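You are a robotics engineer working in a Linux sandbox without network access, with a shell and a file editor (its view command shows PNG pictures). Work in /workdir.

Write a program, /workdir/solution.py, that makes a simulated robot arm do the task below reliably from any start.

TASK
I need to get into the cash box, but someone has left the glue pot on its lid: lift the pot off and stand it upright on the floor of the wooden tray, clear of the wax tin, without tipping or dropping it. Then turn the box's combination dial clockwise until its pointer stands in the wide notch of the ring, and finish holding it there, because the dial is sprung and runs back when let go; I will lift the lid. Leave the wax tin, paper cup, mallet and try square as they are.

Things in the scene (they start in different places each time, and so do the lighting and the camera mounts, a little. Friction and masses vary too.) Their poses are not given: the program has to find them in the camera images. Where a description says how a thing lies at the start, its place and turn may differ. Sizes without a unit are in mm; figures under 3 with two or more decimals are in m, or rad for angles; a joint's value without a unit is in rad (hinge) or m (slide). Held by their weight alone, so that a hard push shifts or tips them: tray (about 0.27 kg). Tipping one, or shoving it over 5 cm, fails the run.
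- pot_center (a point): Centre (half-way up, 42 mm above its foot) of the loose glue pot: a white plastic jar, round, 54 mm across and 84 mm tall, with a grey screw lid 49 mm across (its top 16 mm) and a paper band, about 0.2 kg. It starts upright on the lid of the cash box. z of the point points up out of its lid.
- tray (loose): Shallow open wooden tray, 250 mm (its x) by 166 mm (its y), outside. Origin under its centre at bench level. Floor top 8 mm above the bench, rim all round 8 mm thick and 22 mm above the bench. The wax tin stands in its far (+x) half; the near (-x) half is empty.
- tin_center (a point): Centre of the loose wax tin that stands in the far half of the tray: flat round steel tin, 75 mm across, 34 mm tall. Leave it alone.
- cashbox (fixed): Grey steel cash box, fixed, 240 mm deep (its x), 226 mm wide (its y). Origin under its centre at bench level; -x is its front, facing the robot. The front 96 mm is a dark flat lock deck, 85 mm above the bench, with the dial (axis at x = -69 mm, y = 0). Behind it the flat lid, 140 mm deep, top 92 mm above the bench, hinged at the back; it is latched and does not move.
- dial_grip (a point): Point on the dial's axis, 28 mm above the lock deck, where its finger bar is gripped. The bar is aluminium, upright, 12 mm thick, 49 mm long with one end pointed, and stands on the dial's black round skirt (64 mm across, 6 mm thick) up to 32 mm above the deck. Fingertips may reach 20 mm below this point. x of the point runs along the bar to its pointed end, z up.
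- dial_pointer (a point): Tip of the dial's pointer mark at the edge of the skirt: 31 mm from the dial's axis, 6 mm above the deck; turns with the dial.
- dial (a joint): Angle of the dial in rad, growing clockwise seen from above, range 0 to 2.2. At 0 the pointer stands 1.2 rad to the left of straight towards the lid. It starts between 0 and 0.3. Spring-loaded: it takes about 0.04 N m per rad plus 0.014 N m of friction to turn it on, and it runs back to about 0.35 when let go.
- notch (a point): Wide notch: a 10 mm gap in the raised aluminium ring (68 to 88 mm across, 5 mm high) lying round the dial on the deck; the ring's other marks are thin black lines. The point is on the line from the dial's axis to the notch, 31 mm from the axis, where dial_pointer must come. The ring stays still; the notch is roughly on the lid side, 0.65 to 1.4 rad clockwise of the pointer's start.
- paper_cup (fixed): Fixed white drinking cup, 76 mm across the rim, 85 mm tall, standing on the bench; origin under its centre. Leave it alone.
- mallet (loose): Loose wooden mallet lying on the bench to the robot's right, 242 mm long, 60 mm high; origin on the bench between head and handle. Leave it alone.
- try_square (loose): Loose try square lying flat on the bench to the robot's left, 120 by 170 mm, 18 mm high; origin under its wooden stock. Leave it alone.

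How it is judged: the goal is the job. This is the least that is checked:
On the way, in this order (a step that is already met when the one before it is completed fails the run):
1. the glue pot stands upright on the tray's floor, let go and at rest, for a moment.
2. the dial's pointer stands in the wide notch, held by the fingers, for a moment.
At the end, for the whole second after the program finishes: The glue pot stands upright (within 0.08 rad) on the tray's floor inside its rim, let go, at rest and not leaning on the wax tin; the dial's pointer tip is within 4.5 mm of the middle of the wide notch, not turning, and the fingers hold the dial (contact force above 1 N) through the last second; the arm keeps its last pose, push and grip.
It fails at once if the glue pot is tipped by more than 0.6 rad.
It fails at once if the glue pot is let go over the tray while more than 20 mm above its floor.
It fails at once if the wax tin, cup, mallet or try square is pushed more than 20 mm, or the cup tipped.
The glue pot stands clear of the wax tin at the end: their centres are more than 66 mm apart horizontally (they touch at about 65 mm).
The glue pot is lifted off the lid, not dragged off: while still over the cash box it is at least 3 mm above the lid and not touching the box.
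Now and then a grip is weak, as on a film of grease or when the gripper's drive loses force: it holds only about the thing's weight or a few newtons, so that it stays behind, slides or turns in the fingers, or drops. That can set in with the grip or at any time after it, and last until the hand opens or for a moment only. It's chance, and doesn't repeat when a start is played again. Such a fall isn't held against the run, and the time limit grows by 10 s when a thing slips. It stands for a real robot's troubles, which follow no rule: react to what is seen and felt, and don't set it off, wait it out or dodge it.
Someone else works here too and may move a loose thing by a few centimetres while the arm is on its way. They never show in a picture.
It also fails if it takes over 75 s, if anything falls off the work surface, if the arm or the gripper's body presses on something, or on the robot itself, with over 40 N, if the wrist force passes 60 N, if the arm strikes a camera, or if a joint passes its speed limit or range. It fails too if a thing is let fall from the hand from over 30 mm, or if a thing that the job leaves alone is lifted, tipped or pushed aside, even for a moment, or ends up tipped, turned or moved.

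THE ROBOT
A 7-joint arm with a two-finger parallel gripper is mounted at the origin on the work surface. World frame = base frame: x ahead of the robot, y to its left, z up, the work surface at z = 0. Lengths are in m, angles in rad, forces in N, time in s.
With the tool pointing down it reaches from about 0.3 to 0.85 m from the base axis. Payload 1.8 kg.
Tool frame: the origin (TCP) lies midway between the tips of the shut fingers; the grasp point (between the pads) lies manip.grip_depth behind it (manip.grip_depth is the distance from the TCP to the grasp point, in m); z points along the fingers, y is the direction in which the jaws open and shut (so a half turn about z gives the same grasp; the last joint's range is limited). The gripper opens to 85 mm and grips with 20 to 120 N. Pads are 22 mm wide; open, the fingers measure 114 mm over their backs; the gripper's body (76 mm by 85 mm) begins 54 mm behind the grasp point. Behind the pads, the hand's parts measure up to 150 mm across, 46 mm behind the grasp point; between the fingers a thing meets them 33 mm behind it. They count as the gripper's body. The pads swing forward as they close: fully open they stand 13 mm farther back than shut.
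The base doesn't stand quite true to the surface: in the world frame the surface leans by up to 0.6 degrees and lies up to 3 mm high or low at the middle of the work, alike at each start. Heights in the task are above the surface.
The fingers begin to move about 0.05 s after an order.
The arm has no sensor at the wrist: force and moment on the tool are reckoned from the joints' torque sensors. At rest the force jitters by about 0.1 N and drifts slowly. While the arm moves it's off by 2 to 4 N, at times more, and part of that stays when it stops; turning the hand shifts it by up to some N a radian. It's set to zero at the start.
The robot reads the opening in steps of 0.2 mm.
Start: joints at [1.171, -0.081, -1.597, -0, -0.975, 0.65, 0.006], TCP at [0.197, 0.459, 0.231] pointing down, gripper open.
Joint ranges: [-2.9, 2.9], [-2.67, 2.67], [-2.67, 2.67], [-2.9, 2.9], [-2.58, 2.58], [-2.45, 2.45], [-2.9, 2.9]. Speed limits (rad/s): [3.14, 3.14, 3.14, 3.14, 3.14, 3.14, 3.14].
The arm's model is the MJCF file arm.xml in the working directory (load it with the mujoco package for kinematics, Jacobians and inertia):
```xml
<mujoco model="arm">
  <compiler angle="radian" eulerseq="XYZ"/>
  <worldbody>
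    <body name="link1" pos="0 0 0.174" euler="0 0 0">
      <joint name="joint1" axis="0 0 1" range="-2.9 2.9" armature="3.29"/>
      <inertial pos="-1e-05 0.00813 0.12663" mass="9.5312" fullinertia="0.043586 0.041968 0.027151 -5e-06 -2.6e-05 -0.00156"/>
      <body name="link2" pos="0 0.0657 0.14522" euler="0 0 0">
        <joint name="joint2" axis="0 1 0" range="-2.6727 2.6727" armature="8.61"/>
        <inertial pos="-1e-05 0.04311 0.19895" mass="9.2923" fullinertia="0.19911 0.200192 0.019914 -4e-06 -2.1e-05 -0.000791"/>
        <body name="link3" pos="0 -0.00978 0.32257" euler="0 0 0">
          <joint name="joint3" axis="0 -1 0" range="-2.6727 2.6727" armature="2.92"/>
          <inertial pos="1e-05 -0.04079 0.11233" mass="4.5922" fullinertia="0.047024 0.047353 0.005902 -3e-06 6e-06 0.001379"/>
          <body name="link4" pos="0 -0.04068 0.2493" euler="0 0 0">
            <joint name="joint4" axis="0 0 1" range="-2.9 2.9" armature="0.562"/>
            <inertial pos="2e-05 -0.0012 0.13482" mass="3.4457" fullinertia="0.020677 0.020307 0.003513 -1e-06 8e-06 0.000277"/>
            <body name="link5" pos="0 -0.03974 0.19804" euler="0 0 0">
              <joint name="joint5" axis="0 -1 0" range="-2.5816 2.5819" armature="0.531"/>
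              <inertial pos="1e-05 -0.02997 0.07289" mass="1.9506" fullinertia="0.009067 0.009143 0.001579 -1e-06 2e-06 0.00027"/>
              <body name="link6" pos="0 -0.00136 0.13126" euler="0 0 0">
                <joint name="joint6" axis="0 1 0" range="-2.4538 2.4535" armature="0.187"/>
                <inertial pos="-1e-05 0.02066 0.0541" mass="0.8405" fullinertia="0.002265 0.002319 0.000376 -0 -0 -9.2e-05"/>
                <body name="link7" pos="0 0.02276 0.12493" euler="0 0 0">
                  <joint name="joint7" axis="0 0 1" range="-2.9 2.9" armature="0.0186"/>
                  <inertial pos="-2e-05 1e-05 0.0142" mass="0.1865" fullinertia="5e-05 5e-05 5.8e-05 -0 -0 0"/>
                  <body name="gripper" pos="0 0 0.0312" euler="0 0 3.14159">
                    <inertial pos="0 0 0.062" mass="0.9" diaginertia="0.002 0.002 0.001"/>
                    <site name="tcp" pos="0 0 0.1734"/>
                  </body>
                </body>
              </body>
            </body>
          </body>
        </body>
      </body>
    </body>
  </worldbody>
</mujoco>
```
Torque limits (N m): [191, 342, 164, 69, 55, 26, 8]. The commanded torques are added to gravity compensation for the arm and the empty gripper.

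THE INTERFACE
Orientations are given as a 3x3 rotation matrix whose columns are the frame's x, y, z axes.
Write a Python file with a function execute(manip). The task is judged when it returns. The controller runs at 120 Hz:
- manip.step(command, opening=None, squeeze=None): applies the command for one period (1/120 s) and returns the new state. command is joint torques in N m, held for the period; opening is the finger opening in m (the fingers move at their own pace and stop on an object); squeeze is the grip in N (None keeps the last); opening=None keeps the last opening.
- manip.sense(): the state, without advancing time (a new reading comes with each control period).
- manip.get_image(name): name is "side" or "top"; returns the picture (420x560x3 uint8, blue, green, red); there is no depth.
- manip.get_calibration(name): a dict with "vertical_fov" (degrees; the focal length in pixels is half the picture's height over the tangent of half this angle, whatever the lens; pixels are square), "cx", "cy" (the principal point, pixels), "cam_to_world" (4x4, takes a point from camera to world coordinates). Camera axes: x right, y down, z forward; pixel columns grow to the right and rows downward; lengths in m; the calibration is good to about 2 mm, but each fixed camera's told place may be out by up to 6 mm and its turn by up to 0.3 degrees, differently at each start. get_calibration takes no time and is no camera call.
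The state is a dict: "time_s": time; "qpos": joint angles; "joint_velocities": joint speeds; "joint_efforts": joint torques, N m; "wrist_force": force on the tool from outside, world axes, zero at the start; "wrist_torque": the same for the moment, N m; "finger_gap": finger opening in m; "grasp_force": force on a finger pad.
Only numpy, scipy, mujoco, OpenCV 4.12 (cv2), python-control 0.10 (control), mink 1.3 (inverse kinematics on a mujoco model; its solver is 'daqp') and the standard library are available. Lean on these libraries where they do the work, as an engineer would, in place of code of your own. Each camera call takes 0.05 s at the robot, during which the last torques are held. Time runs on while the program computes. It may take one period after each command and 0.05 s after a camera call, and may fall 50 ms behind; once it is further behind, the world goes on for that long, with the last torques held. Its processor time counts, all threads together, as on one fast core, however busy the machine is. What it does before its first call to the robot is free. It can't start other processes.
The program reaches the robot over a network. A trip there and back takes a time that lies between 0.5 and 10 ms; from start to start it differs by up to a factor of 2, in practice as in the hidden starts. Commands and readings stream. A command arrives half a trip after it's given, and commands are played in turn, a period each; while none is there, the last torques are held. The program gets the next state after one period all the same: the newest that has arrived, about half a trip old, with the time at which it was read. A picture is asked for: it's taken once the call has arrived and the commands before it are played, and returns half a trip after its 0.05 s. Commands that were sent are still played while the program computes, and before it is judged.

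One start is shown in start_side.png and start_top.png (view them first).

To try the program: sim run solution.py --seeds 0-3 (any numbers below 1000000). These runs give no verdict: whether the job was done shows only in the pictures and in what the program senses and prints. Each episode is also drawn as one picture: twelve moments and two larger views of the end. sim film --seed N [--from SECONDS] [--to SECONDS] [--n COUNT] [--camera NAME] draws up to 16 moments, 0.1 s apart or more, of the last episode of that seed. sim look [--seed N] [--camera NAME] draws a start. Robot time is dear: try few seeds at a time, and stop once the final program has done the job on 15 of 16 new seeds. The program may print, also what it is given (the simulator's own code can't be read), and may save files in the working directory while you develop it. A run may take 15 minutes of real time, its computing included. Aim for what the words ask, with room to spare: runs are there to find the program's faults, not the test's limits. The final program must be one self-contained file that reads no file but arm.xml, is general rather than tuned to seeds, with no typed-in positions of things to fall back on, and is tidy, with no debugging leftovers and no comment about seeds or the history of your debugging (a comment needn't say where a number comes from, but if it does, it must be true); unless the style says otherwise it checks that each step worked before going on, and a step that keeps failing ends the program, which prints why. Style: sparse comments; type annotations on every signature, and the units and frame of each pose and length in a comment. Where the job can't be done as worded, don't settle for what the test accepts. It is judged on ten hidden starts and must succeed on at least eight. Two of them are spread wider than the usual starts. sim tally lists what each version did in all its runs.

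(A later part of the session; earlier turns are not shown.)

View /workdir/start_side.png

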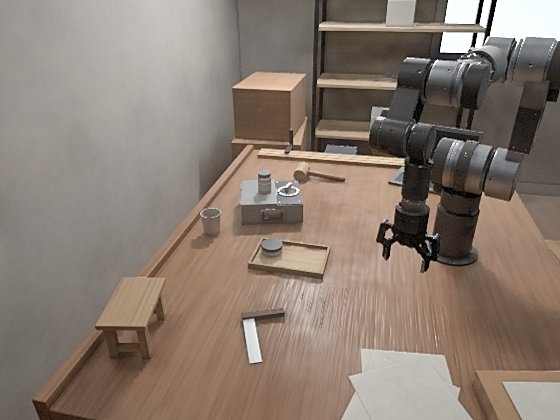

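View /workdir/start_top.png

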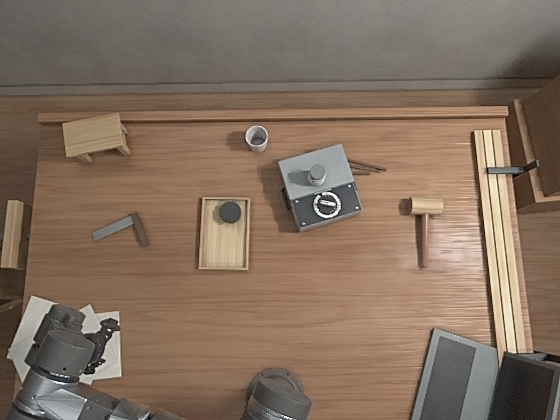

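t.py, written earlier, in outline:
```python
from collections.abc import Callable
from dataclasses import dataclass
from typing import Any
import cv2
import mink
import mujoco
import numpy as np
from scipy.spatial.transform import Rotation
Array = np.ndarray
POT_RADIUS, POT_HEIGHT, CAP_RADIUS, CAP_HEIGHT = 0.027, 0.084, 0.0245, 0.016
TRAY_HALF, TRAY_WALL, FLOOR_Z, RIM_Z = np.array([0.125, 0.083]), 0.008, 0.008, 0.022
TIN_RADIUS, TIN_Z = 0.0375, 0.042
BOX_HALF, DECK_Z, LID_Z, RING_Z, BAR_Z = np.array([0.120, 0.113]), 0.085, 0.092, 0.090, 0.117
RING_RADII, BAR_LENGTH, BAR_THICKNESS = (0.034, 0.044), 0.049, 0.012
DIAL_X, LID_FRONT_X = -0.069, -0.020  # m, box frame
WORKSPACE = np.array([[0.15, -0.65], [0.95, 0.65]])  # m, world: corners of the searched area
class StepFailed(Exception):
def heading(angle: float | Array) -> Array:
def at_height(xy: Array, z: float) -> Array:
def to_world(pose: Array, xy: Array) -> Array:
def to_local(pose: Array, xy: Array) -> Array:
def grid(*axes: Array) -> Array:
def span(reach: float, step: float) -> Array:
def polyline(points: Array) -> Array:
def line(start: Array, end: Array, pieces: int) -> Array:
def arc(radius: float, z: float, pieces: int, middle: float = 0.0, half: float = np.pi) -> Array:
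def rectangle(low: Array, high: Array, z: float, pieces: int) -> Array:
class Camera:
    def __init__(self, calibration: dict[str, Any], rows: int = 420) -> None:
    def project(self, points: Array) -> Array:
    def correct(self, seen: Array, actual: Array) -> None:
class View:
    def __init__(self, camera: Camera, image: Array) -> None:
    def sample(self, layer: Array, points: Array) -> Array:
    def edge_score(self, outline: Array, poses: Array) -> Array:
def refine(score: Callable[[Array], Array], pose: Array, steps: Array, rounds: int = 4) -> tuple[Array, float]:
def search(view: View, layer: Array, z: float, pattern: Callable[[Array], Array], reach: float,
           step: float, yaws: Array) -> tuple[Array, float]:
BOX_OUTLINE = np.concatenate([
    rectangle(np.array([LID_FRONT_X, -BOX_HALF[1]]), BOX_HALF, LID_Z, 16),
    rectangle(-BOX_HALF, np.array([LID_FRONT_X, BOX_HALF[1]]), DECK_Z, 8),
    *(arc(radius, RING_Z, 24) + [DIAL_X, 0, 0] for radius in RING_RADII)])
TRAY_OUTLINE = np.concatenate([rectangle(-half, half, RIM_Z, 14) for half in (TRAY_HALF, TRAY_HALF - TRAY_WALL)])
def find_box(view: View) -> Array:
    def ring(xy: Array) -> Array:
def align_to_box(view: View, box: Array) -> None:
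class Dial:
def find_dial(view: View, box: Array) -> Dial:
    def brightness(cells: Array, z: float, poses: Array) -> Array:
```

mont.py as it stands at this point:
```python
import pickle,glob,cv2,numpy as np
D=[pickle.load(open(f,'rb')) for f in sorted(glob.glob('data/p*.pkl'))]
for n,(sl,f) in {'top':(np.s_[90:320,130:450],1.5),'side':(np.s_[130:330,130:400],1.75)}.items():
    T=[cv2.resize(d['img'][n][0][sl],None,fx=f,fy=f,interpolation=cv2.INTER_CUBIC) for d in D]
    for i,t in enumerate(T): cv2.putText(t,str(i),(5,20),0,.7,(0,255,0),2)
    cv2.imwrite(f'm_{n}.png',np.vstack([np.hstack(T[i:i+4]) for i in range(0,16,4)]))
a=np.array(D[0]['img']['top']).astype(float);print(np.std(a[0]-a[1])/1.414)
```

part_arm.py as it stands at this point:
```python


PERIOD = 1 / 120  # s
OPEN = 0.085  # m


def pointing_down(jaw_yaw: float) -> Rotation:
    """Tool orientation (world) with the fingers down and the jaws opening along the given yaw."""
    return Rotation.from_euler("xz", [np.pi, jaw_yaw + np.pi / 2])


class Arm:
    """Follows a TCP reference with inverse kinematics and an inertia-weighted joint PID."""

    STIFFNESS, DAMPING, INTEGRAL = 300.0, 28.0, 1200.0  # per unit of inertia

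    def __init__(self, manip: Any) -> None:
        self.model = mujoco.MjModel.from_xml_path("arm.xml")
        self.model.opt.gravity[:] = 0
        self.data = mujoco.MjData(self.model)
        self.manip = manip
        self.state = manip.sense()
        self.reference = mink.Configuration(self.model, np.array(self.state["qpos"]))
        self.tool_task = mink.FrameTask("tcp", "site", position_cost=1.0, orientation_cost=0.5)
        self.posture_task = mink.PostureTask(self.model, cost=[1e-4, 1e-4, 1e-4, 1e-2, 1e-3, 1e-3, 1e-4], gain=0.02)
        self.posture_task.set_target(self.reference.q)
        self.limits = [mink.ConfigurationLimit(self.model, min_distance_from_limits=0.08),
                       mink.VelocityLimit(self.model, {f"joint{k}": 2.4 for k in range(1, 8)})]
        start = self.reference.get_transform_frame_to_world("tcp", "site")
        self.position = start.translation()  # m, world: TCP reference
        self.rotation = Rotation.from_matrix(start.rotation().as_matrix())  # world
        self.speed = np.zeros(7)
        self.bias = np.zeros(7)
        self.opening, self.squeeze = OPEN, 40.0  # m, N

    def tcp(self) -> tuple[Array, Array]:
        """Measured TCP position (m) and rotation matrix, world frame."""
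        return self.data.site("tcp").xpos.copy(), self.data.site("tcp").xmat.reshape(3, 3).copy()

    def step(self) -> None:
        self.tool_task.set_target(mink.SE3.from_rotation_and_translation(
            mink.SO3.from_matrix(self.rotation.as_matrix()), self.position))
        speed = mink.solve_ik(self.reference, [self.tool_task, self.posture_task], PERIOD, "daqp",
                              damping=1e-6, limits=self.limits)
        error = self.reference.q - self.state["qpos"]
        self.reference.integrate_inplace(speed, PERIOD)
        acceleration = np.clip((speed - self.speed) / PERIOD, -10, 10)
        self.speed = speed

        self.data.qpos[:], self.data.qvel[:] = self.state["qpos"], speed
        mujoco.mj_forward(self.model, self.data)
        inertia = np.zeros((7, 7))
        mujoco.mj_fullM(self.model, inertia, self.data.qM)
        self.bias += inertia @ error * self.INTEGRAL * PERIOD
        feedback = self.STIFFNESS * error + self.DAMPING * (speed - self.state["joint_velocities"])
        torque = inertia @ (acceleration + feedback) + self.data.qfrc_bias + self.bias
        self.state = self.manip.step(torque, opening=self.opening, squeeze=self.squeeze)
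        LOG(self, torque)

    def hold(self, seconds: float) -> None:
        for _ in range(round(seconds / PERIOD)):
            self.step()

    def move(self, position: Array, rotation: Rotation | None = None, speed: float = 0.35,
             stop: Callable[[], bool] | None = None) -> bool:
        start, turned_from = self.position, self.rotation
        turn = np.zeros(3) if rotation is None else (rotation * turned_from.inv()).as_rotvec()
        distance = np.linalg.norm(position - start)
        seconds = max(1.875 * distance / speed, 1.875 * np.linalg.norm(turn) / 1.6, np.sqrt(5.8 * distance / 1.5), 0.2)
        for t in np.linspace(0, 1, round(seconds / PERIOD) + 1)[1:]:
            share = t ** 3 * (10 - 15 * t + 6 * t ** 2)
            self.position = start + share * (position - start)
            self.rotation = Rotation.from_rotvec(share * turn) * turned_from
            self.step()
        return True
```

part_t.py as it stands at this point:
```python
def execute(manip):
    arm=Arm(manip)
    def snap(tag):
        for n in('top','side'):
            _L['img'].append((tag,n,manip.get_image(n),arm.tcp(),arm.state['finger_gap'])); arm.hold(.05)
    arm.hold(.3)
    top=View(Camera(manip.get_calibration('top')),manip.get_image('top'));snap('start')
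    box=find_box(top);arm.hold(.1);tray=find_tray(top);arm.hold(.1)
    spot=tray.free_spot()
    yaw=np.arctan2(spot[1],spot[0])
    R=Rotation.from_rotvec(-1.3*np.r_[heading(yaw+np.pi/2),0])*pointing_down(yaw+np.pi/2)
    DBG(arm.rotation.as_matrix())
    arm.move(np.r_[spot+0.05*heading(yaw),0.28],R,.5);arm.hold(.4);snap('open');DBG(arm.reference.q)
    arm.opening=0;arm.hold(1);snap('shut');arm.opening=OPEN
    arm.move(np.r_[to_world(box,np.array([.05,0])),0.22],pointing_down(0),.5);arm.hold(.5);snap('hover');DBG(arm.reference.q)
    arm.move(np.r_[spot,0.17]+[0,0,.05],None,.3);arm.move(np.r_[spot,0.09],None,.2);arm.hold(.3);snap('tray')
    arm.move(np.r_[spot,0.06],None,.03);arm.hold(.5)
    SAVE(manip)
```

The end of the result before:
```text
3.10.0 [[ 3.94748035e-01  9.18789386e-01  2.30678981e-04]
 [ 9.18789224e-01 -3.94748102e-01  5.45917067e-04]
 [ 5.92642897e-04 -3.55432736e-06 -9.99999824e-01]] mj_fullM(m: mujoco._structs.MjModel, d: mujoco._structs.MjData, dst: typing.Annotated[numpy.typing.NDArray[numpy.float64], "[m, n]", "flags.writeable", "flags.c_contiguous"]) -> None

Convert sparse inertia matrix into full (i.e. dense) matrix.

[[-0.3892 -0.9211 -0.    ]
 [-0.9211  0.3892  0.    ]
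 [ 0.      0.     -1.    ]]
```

```bash
cd /workdir; sed -i 's/mujoco.mj_fullM(self.model, inertia, self.data.qM)/mujoco.mj_fullM(self.model, self.data, inertia)/' part_arm.py; sed -i 's/\*pointing_down(yaw+np.pi\/2)/*pointing_down(yaw-np.pi\/2)/' part_t.py; cat part_vision.py part_arm.py part_dbg.py part_t.py > t.py
cat > fake.py <<'E'
import sys,pickle,glob,mujoco,numpy as np
class F:
    grip_depth=.0187
    def __init__(s,k):
        s.D=pickle.load(open(sorted(glob.glob('data/p*.pkl'))[k],'rb'))
        s.m=mujoco.MjModel.from_xml_path('arm.xml');s.m.opt.gravity[:]=0;s.m.opt.timestep=1/480;s.d=mujoco.MjData(s.m);s.d.qpos[:]=[1.171,-0.081,-1.597,0,-0.975,0.65,0.006];s.q=[np.zeros(7)]*2
    def sense(s): return dict(time_s=s.d.time,qpos=s.d.qpos.copy(),joint_velocities=s.d.qvel.copy(),joint_efforts=np.zeros(7),wrist_force=np.zeros(3),wrist_torque=np.zeros(3),finger_gap=.085,grasp_force=0.)
    def step(s,c,opening=None,squeeze=None):
        s.q.append(c);s.d.qfrc_applied[:]=s.q.pop(0);mujoco.mj_step(s.m,s.d,4);return s.sense()
    def get_image(s,n): return s.D['img'][n][0]
    def get_calibration(s,n): return s.D['cal'][n]
import t,time
t0=time.time();t.execute(F(int(sys.argv[1])));r=t._L['rows'];print((time.time()-t0)/len(r),r[-1,0],abs(r[:,1:8]-r[:,8:15]).max(0),abs(r[:,15:22]).max(0),r[:,1:8].min(0),r[:,1:8].max(0))
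E
python fake.py 0; python fake.py 5; rm logs/*
```

```text
[0.40] box 0.6997 0.6874
[0.50] traysearch 0.7768 [0.606 0.182 0.12 ]
[0.50] tray 0.6696 tin 0.6695 [0.6073 0.185  0.11  ] [ 0.064 -0.008]
[0.60] [[ 0.3947  0.9188  0.0002]
 [ 0.9188 -0.3947  0.0005]
 [ 0.0006 -0.     -1.    ]]
[2.95] [ 0.3083 -0.7079 -2.5258  0.0602 -0.4651 -0.4413 -0.0606]
[6.69] [-0.4738  0.3379 -1.7134 -2.82   -1.3209 -2.3738  0.942 ]
logs/1799217854_32962.pkl
0.00017542105454664963 13.10833333333275 [0.018  0.026  0.0363 0.1461 0.1119 0.1012 0.1512] [1.4599 1.3634 1.4086 4.5557 4.089  3.6364 4.5647] [-0.4742 -1.0033 -2.6041 -2.8912 -1.8281 -2.4463 -0.1914] [ 1.171   0.5452 -1.597   0.1865 -0.2887  0.65    1.5792]
[0.40] box 0.707 0.684
[0.50] traysearch 0.8198 [ 0.51 -0.29 -0.24]
[0.50] tray 0.717 tin 0.8001 [ 0.5123 -0.2892 -0.235 ] [0.066 0.01 ]
[0.60] [[ 0.3947  0.9188  0.0002]
 [ 0.9188 -0.3947  0.0005]
 [ 0.0006 -0.     -1.    ]]
[4.21] [-0.5463 -0.8825 -2.5741  0.0651 -0.758  -0.6077 -0.0671]
[8.64] [ 0.2878  0.1478 -1.9487 -2.82   -1.3652 -2.3738  1.6911]
logs/1799217854_32210.pkl
0.0001664875683031584 15.833333333332595 [0.0203 0.0493 0.0308 0.0726 0.064  0.0722 0.0776] [2.6813 2.5365 1.5708 2.6235 3.4114 3.6371 2.0718] [-0.6844 -1.5848 -2.6235 -2.8926 -2.4811 -2.446  -0.0676] [ 1.171   0.4579 -1.597   0.0656 -0.7014  0.8425  1.8602]
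```

```bash
cd /workdir; sed -i 's/cost=\[1e-4, 1e-4, 1e-4, 1e-2, 1e-3, 1e-3, 1e-4\]/cost=[1e-3, 1e-3, 1e-3, 10, 3e-3, 3e-3, 1e-3]/; s/orientation_cost=0.5/orientation_cost=0.2/' part_arm.py; sed -i 's/-1.3\*/-1.15*/; s/np.r_\[spot+0.05\*heading(yaw),0.28\]/np.r_[0.68*heading(yaw),0.33]/' part_t.py;  cat part_vision.py part_arm.py part_dbg.py part_t.py > t.py; python fake.py 0; python fake.py 5; rm logs/*
```

```text
[0.40] box 0.6997 0.6874
[0.50] traysearch 0.7768 [0.606 0.182 0.12 ]
[0.50] tray 0.6696 tin 0.6695 [0.6073 0.185  0.11  ] [ 0.064 -0.008]
[0.60] [[ 0.3947  0.9188  0.0002]
 [ 0.9188 -0.3947  0.0005]
 [ 0.0006 -0.     -1.    ]]
[3.07] [ 0.314  -0.5909 -2.2973 -0.     -0.3565 -0.0713  0.0018]
[6.70] [-0.3339  0.2933 -1.2266  0.0003 -0.9317  0.69   -1.9047]
logs/1799217884_32962.pkl
0.0001740593467915982 13.116666666666083 [0.0006 0.0024 0.0041 0.0001 0.0231 0.015  0.0021] [0.8883 1.2933 1.5769 0.007  2.1252 2.5901 2.1367] [-0.3348 -0.7732 -2.3453 -0.0007 -0.975  -0.0892 -1.9063] [ 1.171   0.3127 -1.2242  0.0032 -0.0731  0.9819  0.006 ]
[0.40] box 0.707 0.684
[0.50] traysearch 0.8198 [ 0.51 -0.29 -0.24]
[0.50] tray 0.717 tin 0.8001 [ 0.5123 -0.2892 -0.235 ] [0.066 0.01 ]
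[0.60] [[ 0.3947  0.9188  0.0002]
 [ 0.9188 -0.3947  0.0005]
 [ 0.0006 -0.     -1.    ]]
[4.47] [-0.532  -0.5878 -2.2914 -0.     -0.3752 -0.0871  0.0018]
[8.85] [ 0.4405  0.0744 -1.4674  0.     -0.948   0.6518 -1.1303]
logs/1799217884_32210.pkl
0.00017510785684957133 16.04166666666595 [0.0008 0.0046 0.0328 0.0002 0.1487 0.1133 0.0009] [1.2811 2.0825 1.8027 0.0052 4.6676 3.9514 0.8629] [-0.5321 -1.5122 -2.6255 -0.002  -0.975  -0.0905 -2.1015] [ 1.171   0.1844 -1.4667  0.0006  0.0792  1.4988  0.0088]
```

```bash
cd /workdir; cat > part_arm.py <<'E'


PERIOD = 1 / 120  # s
OPEN = 0.085  # m


def pointing_down(jaw_yaw: float) -> Rotation:
    """Tool orientation (world) with the fingers down and the jaws opening along the given yaw."""
    return Rotation.from_euler("xz", [np.pi, jaw_yaw + np.pi / 2])


def smooth_steps(seconds: float) -> Array:
    """Minimum-jerk progress from 0 to 1, one value per period; its peak rate is 1.875 / seconds."""
    t = np.linspace(0, 1, round(seconds / PERIOD) + 1)[1:]
    return t ** 3 * (10 - 15 * t + 6 * t ** 2)


class Arm:
    """Follows a joint reference, set directly or by inverse kinematics, with an inertia-weighted PID."""

    STIFFNESS, DAMPING, INTEGRAL = 300.0, 28.0, 1200.0  # per unit of inertia

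    def __init__(self, manip: Any) -> None:
        self.model = mujoco.MjModel.from_xml_path("arm.xml")
        self.model.opt.gravity[:] = 0
        self.data = mujoco.MjData(self.model)
        self.manip = manip
        self.state = manip.sense()
        self.home = np.array(self.state["qpos"])
        self.reference = mink.Configuration(self.model, self.home)
        self.tool_task = mink.FrameTask("tcp", "site", position_cost=1.0, orientation_cost=0.2)
        # Holding the forearm's roll still keeps the arm in one plane and out of its wrist singularity.
        self.posture_task = mink.PostureTask(self.model, cost=[1e-3, 1e-3, 1e-3, 10, 3e-3, 3e-3, 1e-3], gain=0.02)
        self.posture_task.set_target(self.home * [1, 1, 1, 0, 1, 1, 1])
        self.limits = [mink.ConfigurationLimit(self.model, min_distance_from_limits=0.08),
                       mink.VelocityLimit(self.model, {f"joint{k}": 2.0 for k in range(1, 8)})]
        self.speed, self.bias = np.zeros(7), np.zeros(7)
        self.opening, self.squeeze = OPEN, 40.0  # m, N

    @property
    def position(self) -> Array:
        """TCP reference position (m, world)."""
        return self.reference.data.site("tcp").xpos.copy()

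    @property
    def rotation(self) -> Rotation:
        """TCP reference orientation (world)."""
        return Rotation.from_matrix(self.reference.data.site("tcp").xmat.reshape(3, 3))

    def tcp(self) -> tuple[Array, Array]:
        """Measured TCP position (m) and rotation matrix, world frame."""
        return self.data.site("tcp").xpos.copy(), self.data.site("tcp").xmat.reshape(3, 3).copy()

    def step(self, speed: Array) -> None:
        """Advance one period with the reference moving at the given joint speeds (rad/s)."""
        error = self.reference.q - self.state["qpos"]
        self.reference.integrate_inplace(speed, PERIOD)
        acceleration = np.clip((speed - self.speed) / PERIOD, -10, 10)
        self.speed = speed
        self.data.qpos[:], self.data.qvel[:] = self.state["qpos"], speed
        mujoco.mj_forward(self.model, self.data)
        inertia = np.zeros((7, 7))
        mujoco.mj_fullM(self.model, self.data, inertia)
        self.bias += inertia @ error * self.INTEGRAL * PERIOD
        feedback = self.STIFFNESS * error + self.DAMPING * (speed - self.state["joint_velocities"])
        torque = inertia @ (acceleration + feedback) + self.data.qfrc_bias + self.bias
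        self.state = self.manip.step(torque, opening=self.opening, squeeze=self.squeeze)
        LOG(self, torque)

    def hold(self, seconds: float) -> None:
        for _ in range(round(seconds / PERIOD)):
            self.step(np.zeros(7))

    def speed_towards(self, start: mink.Configuration, position: Array, rotation: Rotation) -> Array:
        """Joint speeds (rad/s) that take the TCP towards a pose (m, world) within one period."""
        self.tool_task.set_target(mink.SE3.from_rotation_and_translation(
            mink.SO3.from_matrix(rotation.as_matrix()), position))
        return mink.solve_ik(start, [self.tool_task, self.posture_task], PERIOD, "daqp", limits=self.limits)

    def solve(self, position: Array, rotation: Rotation) -> Array:
        """Joint angles for a TCP pose (m, world)."""
        guess = mink.Configuration(self.model, np.r_[np.arctan2(position[1], position[0]), self.home[1:]])
        for _ in range(250):
            guess.integrate_inplace(self.speed_towards(guess, position, rotation), PERIOD)
        if np.linalg.norm(guess.data.site("tcp").xpos - position) > 0.002:
            raise StepFailed(f"the point {position.round(3)} is out of reach")
        return guess.q

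    def swing(self, joints: Array) -> None:
        """Move to the joint angles along a straight line in joint space."""
        start = self.reference.q
        travel = np.abs(joints - start) / [1.3, 1.3, 1.3, 1.8, 1.8, 1.8, 2.0]
        for share in smooth_steps(max(1.875 * travel.max(), 0.8)):
            self.step((start + share * (joints - start) - self.reference.q) / PERIOD)

    def move(self, position: Array, rotation: Rotation | None = None, speed: float = 0.35,
             stop: Callable[[], bool] | None = None) -> bool:
        start, turned_from = self.position, self.rotation
        turn = np.zeros(3) if rotation is None else (rotation * turned_from.inv()).as_rotvec()
        distance = np.linalg.norm(position - start)
        seconds = max(1.875 * distance / speed, 1.875 * np.linalg.norm(turn) / 1.0, np.sqrt(5.8 * distance / 1.0), 0.2)
        for share in smooth_steps(seconds):
            self.step(self.speed_towards(self.reference, start + share * (position - start),
                                         Rotation.from_rotvec(share * turn) * turned_from))
        return True
E
cat > part_t.py <<'E'
def execute(manip):
    arm=Arm(manip)
    def snap(tag):
        for n in('top','side'):
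            _L['img'].append((tag,n,manip.get_image(n),arm.tcp(),arm.state['finger_gap'])); arm.hold(.05)
    arm.hold(.3)
    top=View(Camera(manip.get_calibration('top')),manip.get_image('top'));snap('start')
    box=find_box(top);arm.hold(.1);tray=find_tray(top);arm.hold(.1)
    spot=tray.free_spot()
    yaw=np.arctan2(box[1],box[0])
    R=Rotation.from_rotvec(-1.15*np.r_[heading(yaw+np.pi/2),0])*pointing_down(yaw-np.pi/2)
    arm.swing(arm.solve(np.r_[0.68*heading(yaw),0.33],R));arm.hold(.4);snap('open');DBG(arm.reference.q)
    arm.opening=0;arm.hold(1);snap('shut');arm.opening=OPEN
    arm.swing(arm.solve(np.r_[to_world(box,np.array([.05,0])),0.22],pointing_down(0)));arm.hold(.5);snap('hover');DBG(arm.reference.q)
    arm.move(np.r_[spot,0.17]+[0,0,.05],None,.3);snap('over');arm.move(np.r_[spot,0.09],None,.2);arm.hold(.3);snap('tray')
    arm.move(np.r_[spot,0.06],None,.03);arm.hold(.5)
    SAVE(manip)
E
cat part_vision.py part_arm.py part_dbg.py part_t.py > t.py; python fake.py 0; python fake.py 5; rm logs/*; sim run t.py --seeds 0-1
cat > pl.py <<'E'
import pickle,sys,glob,numpy as np,cv2
def plot(series,t,name,W=1800,H=170):
    out=[]
    cols=[(0,0,220),(0,160,0),(220,0,0),(0,150,200),(180,0,180),(160,160,0),(0,0,0)]
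    for title,y in series:
        y=y.reshape(len(t),-1);im=np.full((H,W,3),255,np.uint8);lo,hi=y.min(),y.max()+1e-9
        X=60+(t-t[0])/(t[-1]-t[0])*(W-70)
        for s in np.arange(np.ceil(t[0]),t[-1]):
            x=int(np.interp(s,t,X));cv2.line(im,(x,0),(x,H),(225,225,225));cv2.putText(im,'%d'%s,(x,H-3),0,.35,(90,90,90))
        if lo<0<hi: z=int(H-8-(0-lo)/(hi-lo)*(H-16));cv2.line(im,(60,z),(W,z),(200,200,200))
        for k in range(y.shape[1]): cv2.polylines(im,[np.c_[X,H-8-(y[:,k]-lo)/(hi-lo)*(H-16)].astype(np.int32)],False,cols[k])
        cv2.putText(im,'%.3g'%hi,(0,12),0,.4,0);cv2.putText(im,'%.3g'%lo,(0,H-5),0,.4,0);cv2.putText(im,title,(70,14),0,.5,0);im[-1]=0
        out.append(im)
    cv2.imwrite(name,np.vstack(out))
if __name__=='__main__':
    f=sys.argv[1]
    if f.lstrip('-').isdigit(): f=sorted(glob.glob('logs/*'))[int(f)]
    r=pickle.load(open(f,'rb'))['rows']
    if len(sys.argv)>2: r=r[(r[:,0]>float(sys.argv[2]))&(r[:,0]<float(sys.argv[3]))]
    plot([('qerr mrad',(r[:,8:15]-r[:,1:8])*1e3),('vel',r[:,15:22]),('tq123',r[:,22:25]),('tq4567',r[:,25:29]),('F',r[:,29:32]),('M',r[:,32:35]),('gap',r[:,35]*1e3),('grasp',r[:,36]),('tcp err mm',np.clip((r[:,37:40]-r[:,40:43])*1e3,-6,6)),('z',r[:,42])],r[:,0],'z.png')
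E
python pl.py 0
cat > im.py <<'E'
import pickle,sys,glob,numpy as np,cv2
out=[]
for f in sys.argv[1:]:
  L=pickle.load(open(f,'rb'))
  for n,sl in(('top',np.s_[90:310,170:400]),('side',np.s_[100:290,170:400])):
    out.append(np.hstack([cv2.resize(i[2][sl],None,fx=1.7,fy=1.7,interpolation=cv2.INTER_CUBIC) for i in L['img'] if i[1]==n and i[0]!='start']))
cv2.imwrite('m.png',np.vstack(out))
E
python im.py logs/*
```

View /workdir/z.png

View /workdir/m.png

```text
[0.40] box 0.6997 0.6874
[0.50] traysearch 0.7768 [0.606 0.182 0.12 ]
[0.50] tray 0.6696 tin 0.6695 [0.6073 0.185  0.11  ] [ 0.064 -0.008]
[3.27] [-0.338  -0.5865 -2.2889 -0.     -0.383  -0.0937  0.0017]
[6.76] [-0.3334  0.2876 -1.2365 -0.0004 -0.9111  0.7063 -1.9043]
logs/1799217947_32962.pkl
0.00013540528962541809 13.274999999999407 [0.0008 0.0007 0.0009 0.0001 0.0022 0.0017 0.0015] [1.2998 0.9175 1.1043 0.0016 0.5543 0.8397 2.0005] [-0.3388 -0.5868 -2.2892 -0.0004 -0.975  -0.0941 -1.9058] [ 1.171   0.3129 -1.2305  0.0001 -0.3827  0.707   0.006 ]
[0.40] box 0.707 0.684
[0.50] traysearch 0.8198 [ 0.51 -0.29 -0.24]
[0.50] tray 0.717 tin 0.8001 [ 0.5123 -0.2892 -0.235 ] [0.066 0.01 ]
[2.10] [ 0.4795 -0.5865 -2.2889 -0.     -0.383  -0.0937  0.0017]
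[4.99] [ 0.4406  0.0758 -1.4652 -0.0001 -0.9531  0.6476 -1.1302]
logs/1799217948_32210.pkl
0.0001443519359366056 12.283333333332797 [0.0026 0.0019 0.0025 0.0004 0.0022 0.0027 0.0025] [1.2829 1.0352 1.2868 0.0024 1.0978 1.3783 1.7691] [-0.5307 -0.5877 -2.2905 -0.0001 -0.975  -0.0955 -2.1015] [ 1.171   0.1844 -1.4637  0.0004 -0.3815  0.65    0.006 ]
seed 0: ran (15.25 s)
  peaks (forces smoothed over 0.04 s; joint_speed as a share of its limit): {'wrist_N': 2.47, 'joint_speed': 0.65}
  printed:
    [0.56] box 0.7 0.6869
    [0.66] traysearch 0.7757 [0.606 0.182 0.12 ]
    [0.66] tray 0.6708 tin 0.6728 [0.6075 0.185  0.1125] [ 0.064 -0.008]
    [3.53] [-0.338  -0.5861 -2.2882  0.     -0.3851 -0.0956  0.0017]
    [7.22] [-0.3334  0.2879 -1.236  -0.0004 -0.9121  0.7055 -1.9043]
    logs/1799217958_32962.pkl
seed 1: ran (13.63 s)
  peaks (forces smoothed over 0.04 s; joint_speed as a share of its limit): {'wrist_N': 2.31, 'joint_speed': 0.63}
  printed:
    [0.56] box 0.6383 0.6683
    [0.66] traysearch 0.7707 [ 0.55  -0.202  0.   ]
    [0.66] tray 0.7186 tin 0.7028 [ 0.548  -0.2067 -0.0475] [ 0.062 -0.012]
    [2.79] [ 0.1813 -0.5861 -2.2882  0.     -0.3851 -0.0955  0.0017]
    [6.07] [ 0.1748  0.1943 -1.3386 -0.0002 -0.9418  0.6668 -1.396 ]
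    logs/1799217957_31217.pkl
seed 0 drawn, picture: /workdir/pics/film_18_0.png
seed 1 drawn, picture: /workdir/pics/film_18_1.png
2 run
```

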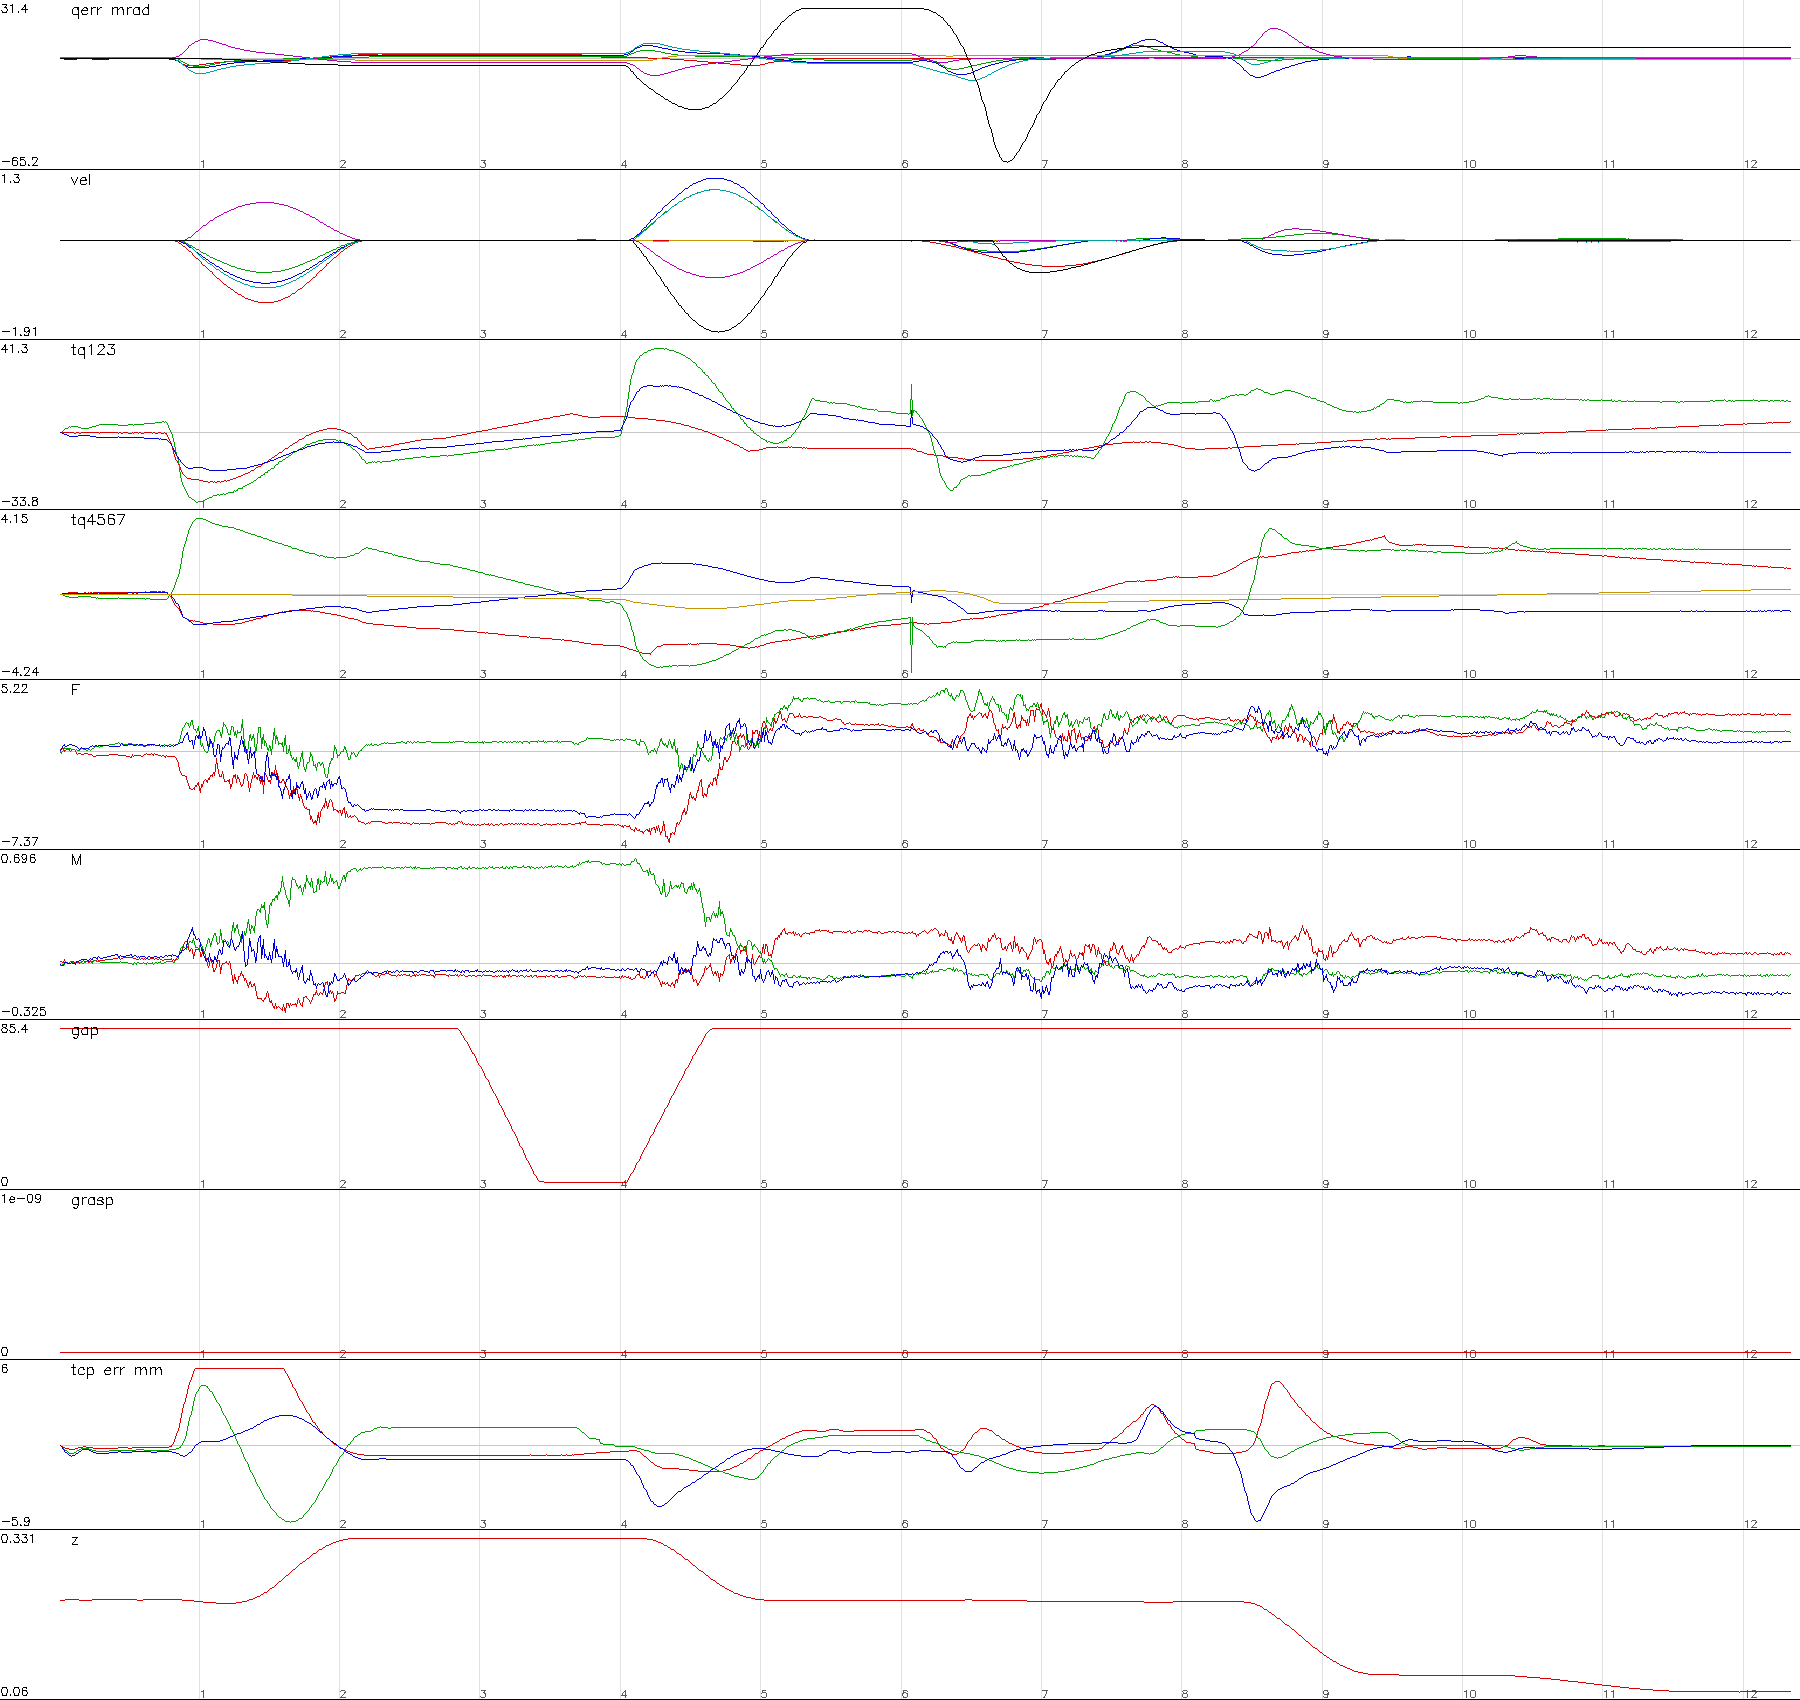

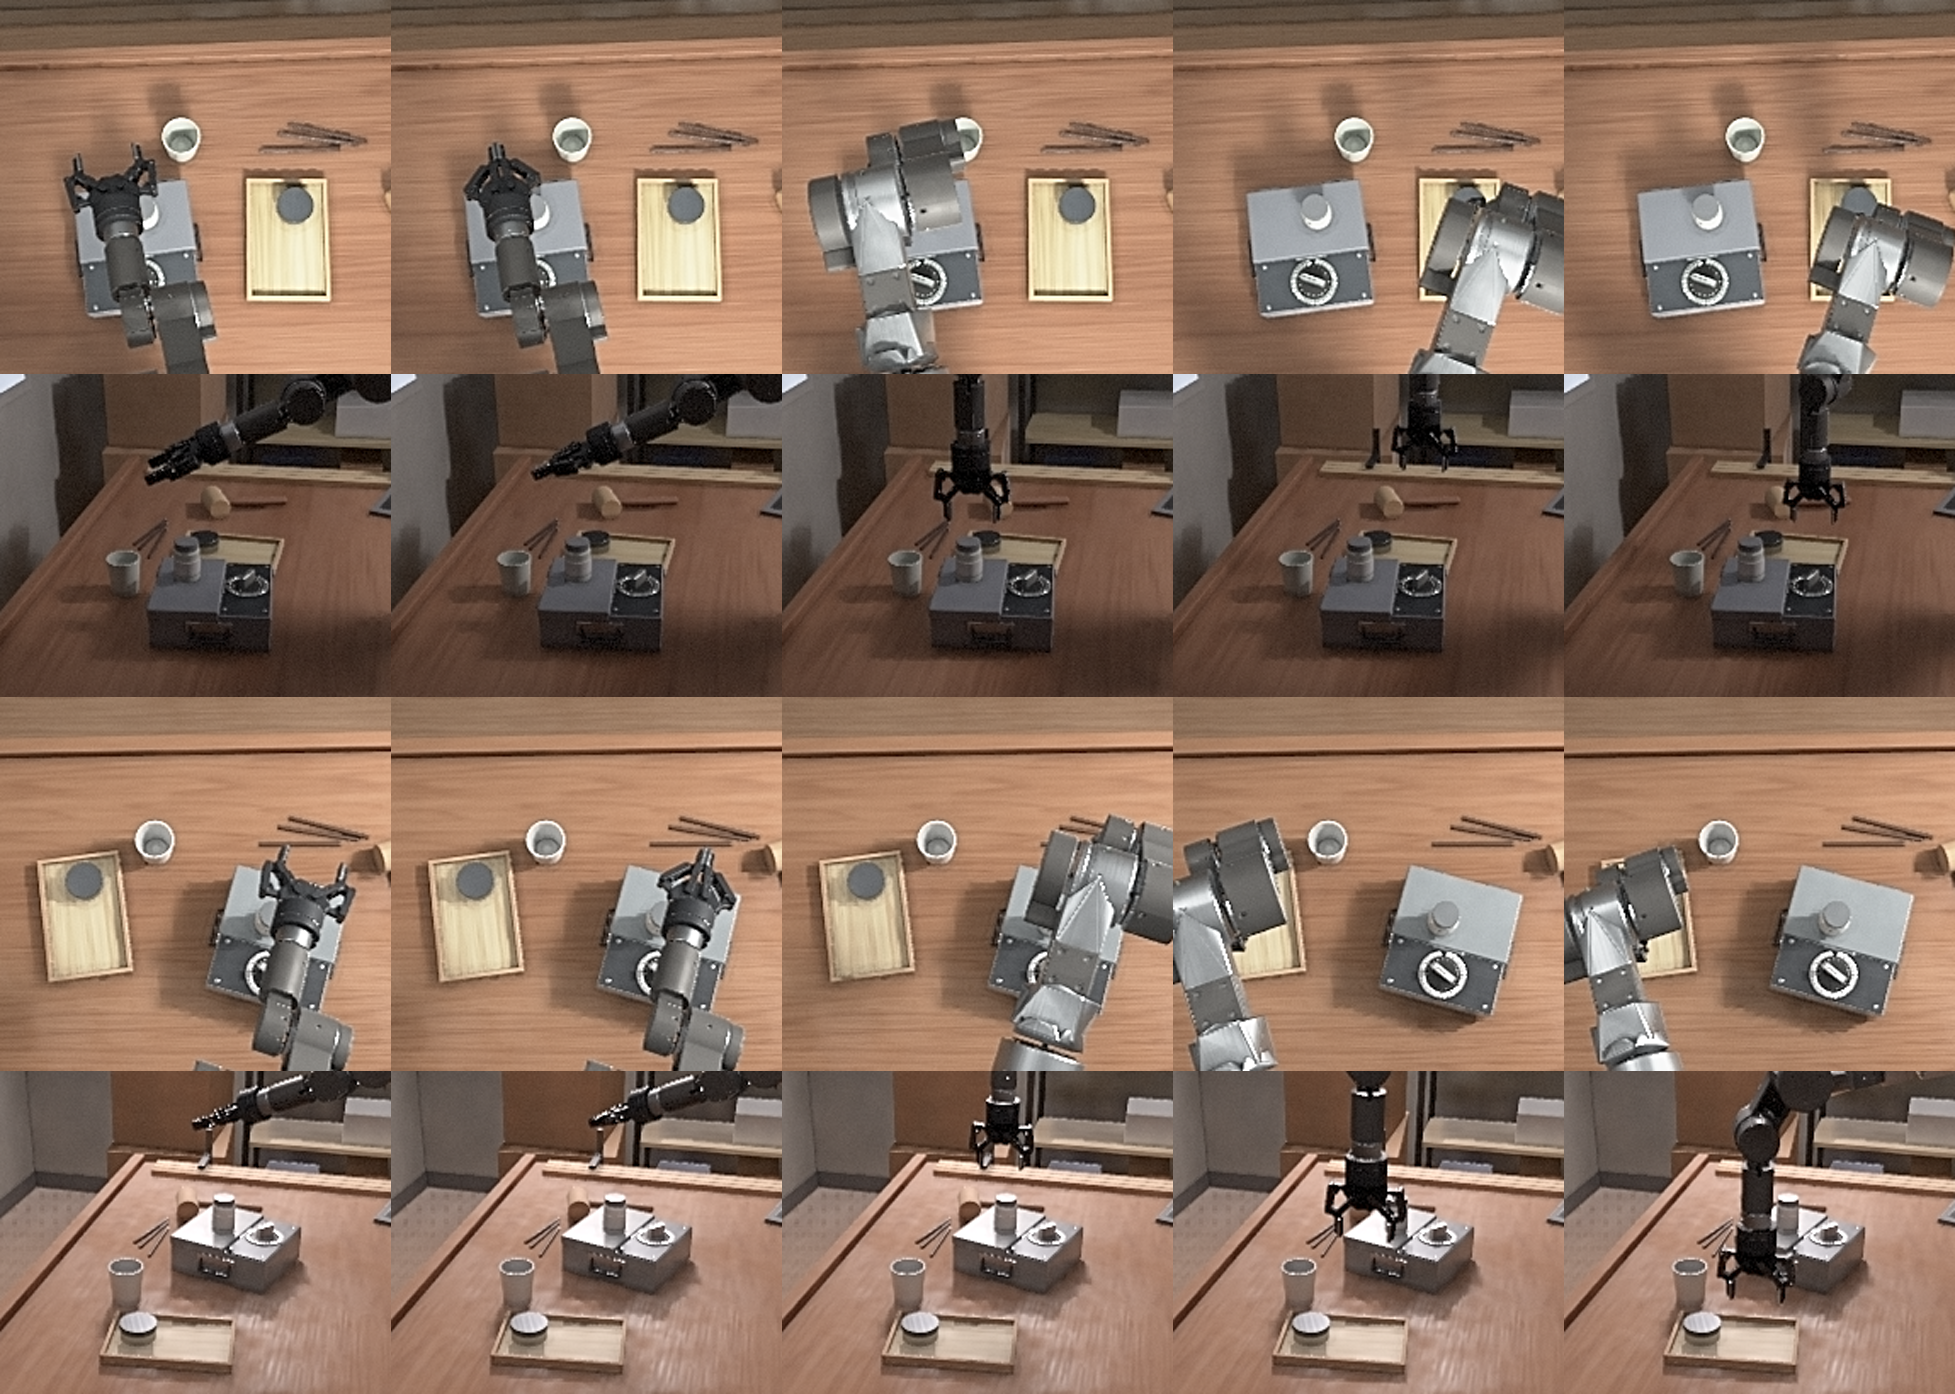

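```bash
cd /workdir; cat > fr.py <<'E'
import pickle,glob,numpy as np,mujoco
from scipy.signal import savgol_filter
np.set_printoptions(precision=3,suppress=True,linewidth=200)
m=mujoco.MjModel.from_xml_path('arm.xml');m.opt.gravity[:]=0;d=mujoco.MjData(m)
for f in sorted(glob.glob('logs/*'))[-4:]:
    r=pickle.load(open(f,'rb'))['rows'];v=r[:,15:22];a=savgol_filter(v,11,2,deriv=1,delta=1/120,axis=0)
    res=[]
    for k in range(len(r)-1):
        d.qpos[:]=r[k,1:8];d.qvel[:]=v[k];d.qacc[:]=a[k+1];mujoco.mj_inverse(m,d);res.append(r[k,22:29]-d.qfrc_inverse)
    res=np.array(res);v=v[:-1]
    for j in range(7):
        s=abs(v[:,j])>.02
        if s.sum()<20: continue
        A=np.c_[np.sign(v[s,j]),v[s,j],np.ones(s.sum())];c=np.linalg.lstsq(A,res[s,j],rcond=None)[0];print(j+1,c,np.std(res[s,j]-A@c).round(2))
    print(np.unique(np.diff(r[:,0]).round(3),return_counts=True))
E
python fr.py
cat > fz.py <<'E'
import pickle,glob,numpy as np
def DBG(*a):pass
exec(open('part_vision.py').read())
out=[]
for f in sorted(glob.glob('logs/*')):
    L=pickle.load(open(f,'rb'));row=[];G=[]
    for tag,n,im,(p,R),gap in L['img']:
        if n=='top' and tag in('open','shut'):
            v=View(Camera(L['cal'][n]),im)
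            g=grid([.011],span(.08,.00025),np.arange(.03,-.1,-.00025));g=g*[1,1,1]
            sgn=np.sign((v.camera.position-p)@R[:,0]);g[:,0]*=sgn
            P=(p+g@R.T).reshape(641,-1,3).transpose(1,0,2)
            w=cv2.remap(v.image,v.camera.project(P).astype(np.float32),None,cv2.INTER_CUBIC);G.append(w.copy())
            cv2.drawMarker(w,(320,120),(0,255,0));row.append(w)
    row.append(128+100*np.log((G[1].clip(0)+20)/(G[0].clip(0)+20)))
    out.append(np.hstack(row))
cv2.imwrite('m.png',np.vstack(out).clip(0,255).astype(np.uint8))
E
python fz.py
```

View /workdir/m.png

```text
1 [ 3.843  5.933 -3.843] 0.21
2 [15.397  6.887  0.064] 0.65
3 [ 9.63   4.982 -0.005] 0.29
5 [ 2.472  1.335 -0.008] 0.09
6 [ 0.927  0.478 -0.001] 0.02
7 [ 0.18   0.223 -0.18 ] 0.0
(array([0.008, 0.058, 0.067, 0.117]), array([1385,    8,    3,    1]))
1 [7.772 5.665 0.055] 0.13
2 [15.705  5.978  0.179] 1.46
3 [9.728 4.761 0.018] 0.83
5 [ 2.489  1.313 -0.01 ] 0.21
6 [ 0.933  0.478 -0.003] 0.05
7 [0.36  0.222 0.001] 0.0
(array([0.008, 0.058, 0.067, 0.108]), array([1580,    8,    3,    1]))
```

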